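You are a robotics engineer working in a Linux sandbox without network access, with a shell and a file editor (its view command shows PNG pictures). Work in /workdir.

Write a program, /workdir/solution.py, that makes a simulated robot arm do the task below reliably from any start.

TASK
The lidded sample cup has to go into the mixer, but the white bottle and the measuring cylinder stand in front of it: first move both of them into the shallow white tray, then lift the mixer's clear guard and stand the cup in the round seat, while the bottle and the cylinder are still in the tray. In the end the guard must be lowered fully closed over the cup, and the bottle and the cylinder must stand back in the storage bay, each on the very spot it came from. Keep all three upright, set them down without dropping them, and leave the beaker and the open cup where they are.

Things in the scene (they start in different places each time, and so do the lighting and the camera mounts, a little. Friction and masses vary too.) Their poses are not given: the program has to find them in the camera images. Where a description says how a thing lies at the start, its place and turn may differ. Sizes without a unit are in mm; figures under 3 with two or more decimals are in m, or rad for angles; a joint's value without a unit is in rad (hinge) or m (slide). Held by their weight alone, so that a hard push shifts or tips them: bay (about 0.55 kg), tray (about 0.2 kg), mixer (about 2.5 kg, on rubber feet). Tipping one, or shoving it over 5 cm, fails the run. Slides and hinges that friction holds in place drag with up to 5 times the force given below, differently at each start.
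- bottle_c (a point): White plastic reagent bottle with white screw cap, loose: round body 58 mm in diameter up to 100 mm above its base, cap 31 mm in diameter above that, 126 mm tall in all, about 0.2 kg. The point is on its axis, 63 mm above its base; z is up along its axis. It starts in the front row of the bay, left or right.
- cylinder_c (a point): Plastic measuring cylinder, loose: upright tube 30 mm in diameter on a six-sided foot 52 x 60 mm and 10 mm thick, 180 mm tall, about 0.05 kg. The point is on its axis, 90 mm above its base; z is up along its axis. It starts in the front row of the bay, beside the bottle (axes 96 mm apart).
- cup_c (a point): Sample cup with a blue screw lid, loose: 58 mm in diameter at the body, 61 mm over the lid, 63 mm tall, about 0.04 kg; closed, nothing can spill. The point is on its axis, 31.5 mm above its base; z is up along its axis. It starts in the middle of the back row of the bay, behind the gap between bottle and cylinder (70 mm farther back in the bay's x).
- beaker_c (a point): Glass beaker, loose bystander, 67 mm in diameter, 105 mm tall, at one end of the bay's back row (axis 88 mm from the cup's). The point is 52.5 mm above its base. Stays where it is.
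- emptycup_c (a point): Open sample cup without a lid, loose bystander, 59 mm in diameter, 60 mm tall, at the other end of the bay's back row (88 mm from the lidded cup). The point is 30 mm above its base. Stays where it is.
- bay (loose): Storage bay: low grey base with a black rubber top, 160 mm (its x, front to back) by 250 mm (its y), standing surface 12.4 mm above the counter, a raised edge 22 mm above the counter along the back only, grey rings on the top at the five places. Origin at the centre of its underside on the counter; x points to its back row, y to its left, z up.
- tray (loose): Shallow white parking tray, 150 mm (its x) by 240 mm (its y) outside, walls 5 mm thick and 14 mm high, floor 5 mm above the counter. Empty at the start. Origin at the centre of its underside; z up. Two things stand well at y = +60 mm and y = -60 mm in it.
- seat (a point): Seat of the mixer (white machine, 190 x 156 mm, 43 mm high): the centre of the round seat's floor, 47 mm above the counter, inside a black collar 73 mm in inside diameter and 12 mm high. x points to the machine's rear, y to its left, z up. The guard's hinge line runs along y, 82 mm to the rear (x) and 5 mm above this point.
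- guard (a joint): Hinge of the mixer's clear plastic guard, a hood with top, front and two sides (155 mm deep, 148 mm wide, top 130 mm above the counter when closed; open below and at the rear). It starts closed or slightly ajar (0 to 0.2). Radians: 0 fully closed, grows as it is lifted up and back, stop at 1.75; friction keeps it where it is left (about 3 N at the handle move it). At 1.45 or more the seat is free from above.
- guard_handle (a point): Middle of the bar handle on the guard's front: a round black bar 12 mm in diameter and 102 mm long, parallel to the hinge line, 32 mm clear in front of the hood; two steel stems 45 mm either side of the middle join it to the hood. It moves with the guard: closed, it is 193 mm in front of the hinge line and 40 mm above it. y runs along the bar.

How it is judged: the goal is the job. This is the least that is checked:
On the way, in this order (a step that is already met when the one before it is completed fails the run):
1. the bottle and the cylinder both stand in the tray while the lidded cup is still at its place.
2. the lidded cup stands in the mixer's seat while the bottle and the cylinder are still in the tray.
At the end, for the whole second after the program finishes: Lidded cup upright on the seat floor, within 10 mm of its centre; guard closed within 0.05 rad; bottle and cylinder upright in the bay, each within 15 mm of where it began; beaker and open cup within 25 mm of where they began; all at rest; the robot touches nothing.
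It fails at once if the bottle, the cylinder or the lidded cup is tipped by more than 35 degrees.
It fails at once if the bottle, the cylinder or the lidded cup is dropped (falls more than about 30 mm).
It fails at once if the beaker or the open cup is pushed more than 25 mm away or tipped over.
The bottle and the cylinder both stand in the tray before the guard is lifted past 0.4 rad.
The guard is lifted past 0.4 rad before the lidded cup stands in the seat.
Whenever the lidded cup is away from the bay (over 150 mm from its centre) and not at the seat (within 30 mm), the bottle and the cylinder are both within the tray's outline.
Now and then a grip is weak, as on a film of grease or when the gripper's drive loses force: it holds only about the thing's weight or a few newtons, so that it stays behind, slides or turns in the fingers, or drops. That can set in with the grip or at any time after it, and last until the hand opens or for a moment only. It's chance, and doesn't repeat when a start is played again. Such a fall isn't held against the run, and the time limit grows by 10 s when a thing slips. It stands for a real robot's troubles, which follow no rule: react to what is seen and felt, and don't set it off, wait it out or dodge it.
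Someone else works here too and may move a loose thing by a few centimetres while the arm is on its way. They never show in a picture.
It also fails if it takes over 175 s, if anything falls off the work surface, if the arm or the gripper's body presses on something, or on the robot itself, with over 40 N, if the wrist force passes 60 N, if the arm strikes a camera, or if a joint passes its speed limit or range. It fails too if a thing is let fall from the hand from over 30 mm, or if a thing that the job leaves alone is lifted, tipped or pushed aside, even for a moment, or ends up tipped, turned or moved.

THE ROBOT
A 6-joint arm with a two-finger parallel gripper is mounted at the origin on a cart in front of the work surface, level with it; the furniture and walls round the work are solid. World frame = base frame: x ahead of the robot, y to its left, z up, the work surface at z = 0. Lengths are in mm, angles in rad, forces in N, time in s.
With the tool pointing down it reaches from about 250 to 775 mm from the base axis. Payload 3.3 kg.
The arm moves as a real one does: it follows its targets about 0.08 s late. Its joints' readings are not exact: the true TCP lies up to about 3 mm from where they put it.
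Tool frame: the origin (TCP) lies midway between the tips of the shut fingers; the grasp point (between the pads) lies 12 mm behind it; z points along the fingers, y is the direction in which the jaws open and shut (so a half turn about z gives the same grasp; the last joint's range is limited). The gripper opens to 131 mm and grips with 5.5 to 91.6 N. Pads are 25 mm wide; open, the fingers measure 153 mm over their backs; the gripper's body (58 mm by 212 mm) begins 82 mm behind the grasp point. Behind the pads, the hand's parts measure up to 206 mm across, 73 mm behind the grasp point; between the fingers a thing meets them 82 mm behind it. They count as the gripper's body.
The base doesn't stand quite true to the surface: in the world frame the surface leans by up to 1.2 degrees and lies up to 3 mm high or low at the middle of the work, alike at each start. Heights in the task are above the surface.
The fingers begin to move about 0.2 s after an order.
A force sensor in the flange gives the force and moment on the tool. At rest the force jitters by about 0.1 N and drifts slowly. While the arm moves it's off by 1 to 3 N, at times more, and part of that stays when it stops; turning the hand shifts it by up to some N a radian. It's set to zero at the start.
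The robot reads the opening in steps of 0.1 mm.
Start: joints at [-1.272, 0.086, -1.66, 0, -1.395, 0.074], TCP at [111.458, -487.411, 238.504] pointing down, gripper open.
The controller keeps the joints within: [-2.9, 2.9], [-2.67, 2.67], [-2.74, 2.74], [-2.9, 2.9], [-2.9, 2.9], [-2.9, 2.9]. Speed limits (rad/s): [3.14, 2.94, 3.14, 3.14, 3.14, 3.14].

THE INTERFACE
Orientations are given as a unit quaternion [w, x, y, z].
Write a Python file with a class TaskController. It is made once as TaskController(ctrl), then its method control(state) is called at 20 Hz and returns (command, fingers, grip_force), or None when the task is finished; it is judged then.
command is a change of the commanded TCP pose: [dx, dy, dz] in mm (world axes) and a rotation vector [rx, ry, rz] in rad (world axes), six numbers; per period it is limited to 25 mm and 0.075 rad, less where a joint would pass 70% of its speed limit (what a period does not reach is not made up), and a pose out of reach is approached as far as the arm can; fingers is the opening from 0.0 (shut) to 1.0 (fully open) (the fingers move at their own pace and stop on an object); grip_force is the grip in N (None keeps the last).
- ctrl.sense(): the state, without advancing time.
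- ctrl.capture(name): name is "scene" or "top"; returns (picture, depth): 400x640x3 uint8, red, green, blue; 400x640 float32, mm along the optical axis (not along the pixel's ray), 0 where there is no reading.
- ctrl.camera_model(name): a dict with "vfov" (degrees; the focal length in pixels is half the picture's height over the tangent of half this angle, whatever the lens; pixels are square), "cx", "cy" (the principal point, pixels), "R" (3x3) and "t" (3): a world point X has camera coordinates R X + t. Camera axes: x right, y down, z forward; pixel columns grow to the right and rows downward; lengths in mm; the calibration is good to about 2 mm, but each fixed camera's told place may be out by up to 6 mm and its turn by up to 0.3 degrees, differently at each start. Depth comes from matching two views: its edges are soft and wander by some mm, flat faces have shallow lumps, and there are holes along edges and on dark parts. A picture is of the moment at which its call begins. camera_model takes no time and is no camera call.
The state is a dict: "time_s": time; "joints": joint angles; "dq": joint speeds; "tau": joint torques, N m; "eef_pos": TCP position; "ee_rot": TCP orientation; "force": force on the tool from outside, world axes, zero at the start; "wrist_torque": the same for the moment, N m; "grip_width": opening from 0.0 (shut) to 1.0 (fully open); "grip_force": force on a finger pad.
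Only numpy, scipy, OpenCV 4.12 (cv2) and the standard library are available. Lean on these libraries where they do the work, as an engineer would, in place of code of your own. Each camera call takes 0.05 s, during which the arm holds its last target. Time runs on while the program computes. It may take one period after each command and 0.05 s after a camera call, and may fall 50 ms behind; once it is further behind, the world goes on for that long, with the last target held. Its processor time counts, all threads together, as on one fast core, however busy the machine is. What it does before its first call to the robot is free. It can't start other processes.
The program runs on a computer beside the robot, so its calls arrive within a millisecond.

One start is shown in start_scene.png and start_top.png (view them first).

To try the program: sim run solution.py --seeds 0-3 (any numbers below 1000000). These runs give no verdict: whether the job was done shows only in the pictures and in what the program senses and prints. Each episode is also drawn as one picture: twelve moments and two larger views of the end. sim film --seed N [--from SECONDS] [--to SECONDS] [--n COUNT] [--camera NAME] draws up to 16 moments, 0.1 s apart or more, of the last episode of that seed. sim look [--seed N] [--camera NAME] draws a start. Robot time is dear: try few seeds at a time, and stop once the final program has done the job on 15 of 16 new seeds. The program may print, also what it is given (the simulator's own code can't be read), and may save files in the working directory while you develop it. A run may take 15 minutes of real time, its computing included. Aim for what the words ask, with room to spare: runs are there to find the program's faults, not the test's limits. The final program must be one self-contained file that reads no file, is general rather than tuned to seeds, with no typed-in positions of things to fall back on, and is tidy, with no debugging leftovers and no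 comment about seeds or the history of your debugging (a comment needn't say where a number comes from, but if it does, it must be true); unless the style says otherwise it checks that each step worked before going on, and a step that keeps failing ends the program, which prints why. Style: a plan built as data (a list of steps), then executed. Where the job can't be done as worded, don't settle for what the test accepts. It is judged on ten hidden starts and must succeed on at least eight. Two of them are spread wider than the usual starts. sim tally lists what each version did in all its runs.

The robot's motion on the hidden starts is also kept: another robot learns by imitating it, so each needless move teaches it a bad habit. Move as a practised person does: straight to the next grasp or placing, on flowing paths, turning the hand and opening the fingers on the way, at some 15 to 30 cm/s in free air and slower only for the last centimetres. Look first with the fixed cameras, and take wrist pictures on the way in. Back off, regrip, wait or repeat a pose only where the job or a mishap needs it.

View /workdir/start_scene.png

View /workdir/start_top.png

```bash
cd /workdir; ls -la; sim --help; sim run --help; sim look --help; sim film --help; python3 -V; nproc
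```

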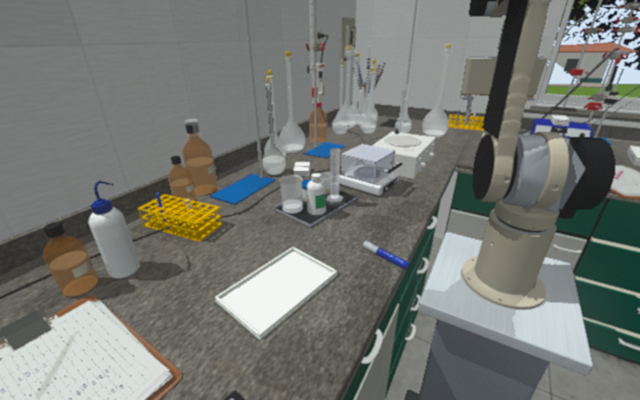

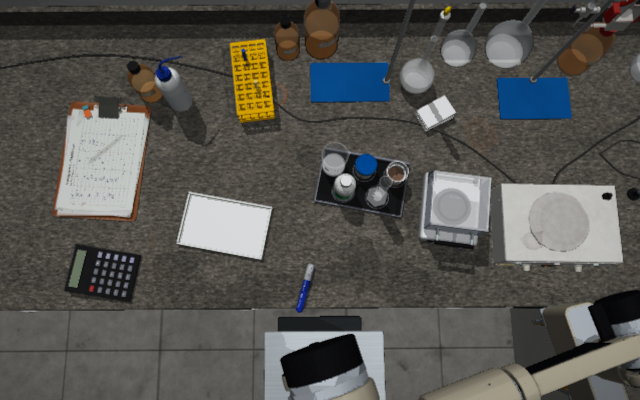

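```text
total 732
drwxr-xr-x  3 agent agent   4096 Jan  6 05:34 .
drwxr-xr-x 23 root  root    4096 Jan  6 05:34 ..
drwxr-xr-x  2 agent agent   4096 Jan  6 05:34 pics
-rw-r--r--  1 agent agent 369176 Jan  1  1970 start_scene.png
-rw-r--r--  1 agent agent 364358 Jan  1  1970 start_top.png
usage: sim [-h] {run,look,film,tally} ...

positional arguments:
  {run,look,film,tally}

options:
  -h, --help            show this help message and exit
usage: sim run [-h] [--seeds SEEDS] [--film] program

positional arguments:
  program

options:
  -h, --help     show this help message and exit
  --seeds SEEDS
  --film
usage: sim look [-h] [--seed SEED] [--camera CAMERA]

options:
  -h, --help       show this help message and exit
  --seed SEED
  --camera CAMERA
usage: sim film [-h] [--seed SEED] [--from START] [--to STOP] [--n N]
                [--camera CAMERA]

options:
  -h, --help       show this help message and exit
  --seed SEED
  --from START
  --to STOP
  --n N
  --camera CAMERA
Python 3.13.15
4
```

```bash
cd /workdir; for s in 0 1 2 3 4 5; do sim look --seed $s --camera top; done; sim look --seed 0; ls pics; sim tally; python3 -c "import cv2,scipy,numpy;print(cv2.__version__,scipy.__version__,numpy.__version__)"; python3 -c "import matplotlib"
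```

```text
picture: /workdir/pics/look_1.png
picture: /workdir/pics/look_2.png
picture: /workdir/pics/look_3.png
picture: /workdir/pics/look_4.png
picture: /workdir/pics/look_5.png
picture: /workdir/pics/look_6.png
picture: /workdir/pics/look_7.png
look_1.png
look_2.png
look_3.png
look_4.png
look_5.png
look_6.png
look_7.png
no runs yet
4.12.0 1.16.1 2.3.5
Traceback (most recent call last):
  File "<string>", line 1, in <module>
    import matplotlib
ModuleNotFoundError: No module named 'matplotlib'
```

```bash
cd /workdir; python3 -c "
import cv2,numpy as np
im=[cv2.imread(f'pics/look_{i}.png') for i in range(1,8)]
print([i.shape for i in im])
cv2.imwrite('m.png',np.vstack([np.hstack(im[i:i+2]) for i in (0,2,4)]))"
```

View /workdir/m.png

View /workdir/pics/look_7.png

```text
[(400, 640, 3), (400, 640, 3), (400, 640, 3), (400, 640, 3), (400, 640, 3), (400, 640, 3), (400, 640, 3)]
```

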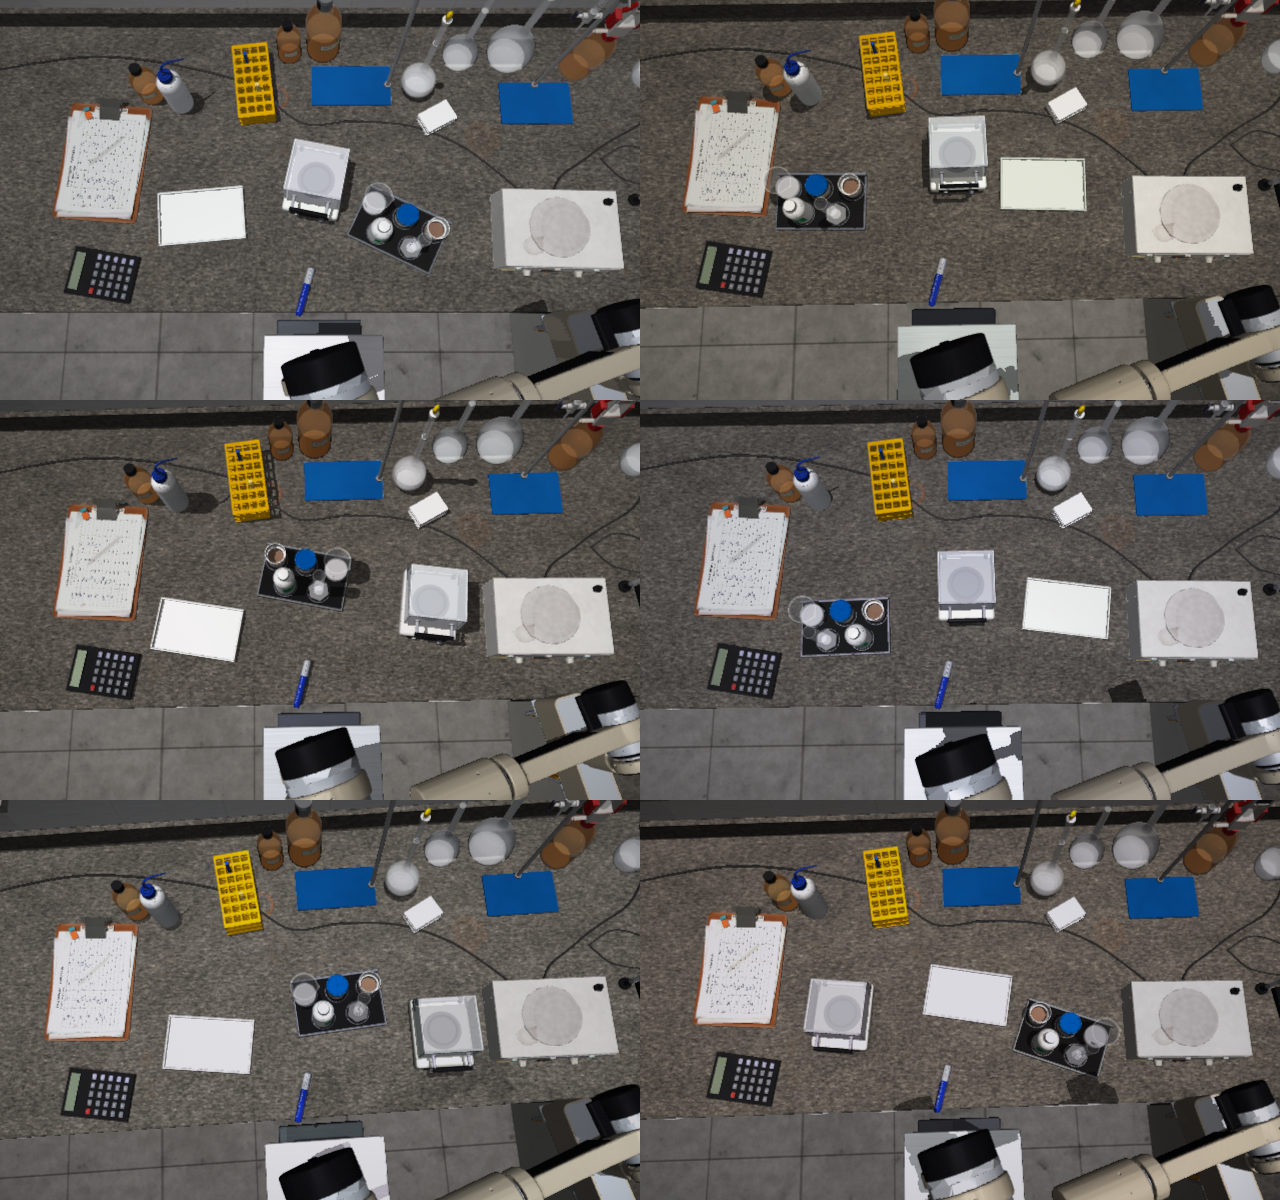

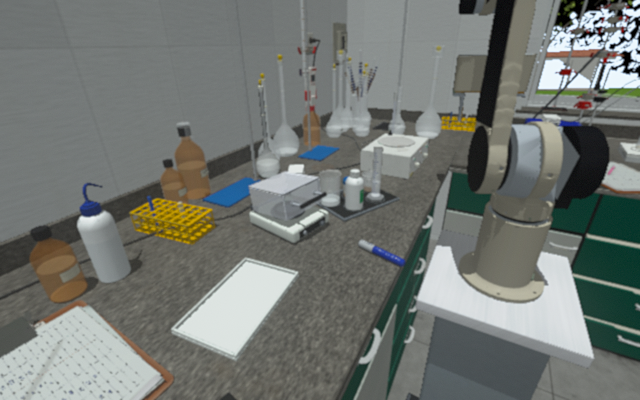

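```bash
cd /workdir; mkdir -p data dev; cat > dev/cap.py <<'E'
import numpy as np, pickle, time, os
class TaskController:
    def __init__(s, ctrl):
        d={}
        for n in ("top","scene"):
            d[n]=[ctrl.capture(n) for _ in range(3)]
            d[n+"_m"]=ctrl.camera_model(n)
        d["s"]=ctrl.sense()
        k=len([f for f in os.listdir("/workdir/data") if f.startswith("cap")])
        key="%08x"%(hash(d["top"][0][0].tobytes())&0xffffffff)
        pickle.dump(d,open(f"/workdir/data/cap_{key}.pkl","wb"))
        print(key, d["top_m"],d["scene_m"],d["s"])
    def control(s,st): return None
E
time sim run dev/cap.py --seeds 0-1; ls data
```

```text
seed 0: ran (1.6 s)
  peaks (forces smoothed over 0.04 s; joint_speed as a share of its limit): {'wrist_N': 0.03, 'joint_speed': 0.0}
  printed:
    0e0c33bc {'vfov': 43.614649678134555, 'cx': 311.1922830245895, 'cy': 199.17528691141854, 'R': array([[-0.00444104, -0.99990297, -0.01320323],
           [-0.9786188 ,  0.00706084, -0.20556115],
           [ 0.20563443,  0.01200802, -0.97855521]]), 't': array([  33.92642413,  513.52329719, 1307.12039438])} {'vfov': 65.30881844745372, 'cx': 316.0342391743436, 'cy': 198.13189717076983, 'R': array([[-0.87606406, -0.48133456, -0.02878903],
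           [-0.19700941,  0.41178701, -0.8897296 ],
           [ 0.44011255, -0.77378841, -0.45557923]]), 't': array([415.45405549, 177.14733316, 722.64099238])} {'time_s': 0.3, 'joints': array([-1.27201805e+00,  8.64946442e-02, -1.66080171e+00,  1.26760875e-04,
           -1.39518849e+00,  7.40107058e-02]), 'dq': array([-0.00180971,  0.00014715,  0.00210922,  0.00097259, -0.00146286,
           -0.00272858]), 'tau': array([-1.35724511e-01, -2.99058870e+01,  1.91974520e+01, -9.72534363e-01,
            6.01959954e-02, -1.30273589e-03]), 'eef_pos': array([ 111.42298879, -487.18105591,  238.0680536 ]), 'ee_rot': array([-3.03055757e-04,  7.81939223e-01, -6.23354513e-01, -3.33248873e-04]), 'force': array([-0.10440582,  0.00689221, -0.05061537]), 'wrist_torque': array([ 0.01211294, -0.00094225,  0.00124102]), 'grip_force': 0.0, 'grip_width': 0.9998932764140877}
seed 1: ran (1.6 s)
  peaks (forces smoothed over 0.04 s; joint_speed as a share of its limit): {'wrist_N': 0.03, 'joint_speed': 0.0}
  printed:
    cf265c2c {'vfov': 43.614649678134555, 'cx': 311.1922830245895, 'cy': 199.17528691141854, 'R': array([[-0.01900549, -0.99975932, -0.01095854],
           [-0.9831863 ,  0.02067913, -0.18143063],
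           [ 0.18161358,  0.00732611, -0.98334268]]), 't': array([  23.54362718,  480.12309496, 1314.99998199])} {'vfov': 65.30881844745372, 'cx': 316.0342391743436, 'cy': 198.13189717076983, 'R': array([[-0.85263233, -0.52239529, -0.01101287],
           [-0.23307838,  0.39911571, -0.88678133],
           [ 0.46764579, -0.75353156, -0.462058  ]]), 't': array([456.27569055, 186.31658386, 717.35200658])} {'time_s': 0.3, 'joints': array([-1.27199501e+00,  8.64742162e-02, -1.66079543e+00,  1.11540747e-04,
           -1.39521383e+00,  7.39996933e-02]), 'dq': array([-1.31161715e-03,  1.61402823e-03, -5.82667714e-05, -4.30812031e-04,
           -3.93880405e-04,  1.17372113e-03]), 'tau': array([-1.38144807e-01, -2.99007997e+01,  1.92040539e+01, -9.93620868e-01,
            4.82551000e-02, -4.15830984e-03]), 'eef_pos': array([ 111.42770775, -487.17511012,  238.08191619]), 'ee_rot': array([-2.96477398e-04,  7.81950667e-01, -6.23340159e-01, -3.36905718e-04]), 'force': array([-0.15005749, -0.13583692,  0.01977638]), 'wrist_torque': array([-0.02335402,  0.00199009, -0.00973134]), 'grip_force': 0.0, 'grip_width': 0.9998932764140877}
2 run
cap_0e0c33bc.pkl
cap_cf265c2c.pkl

real	0m4.823s
user	0m0.027s
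sys	0m0.007s
```

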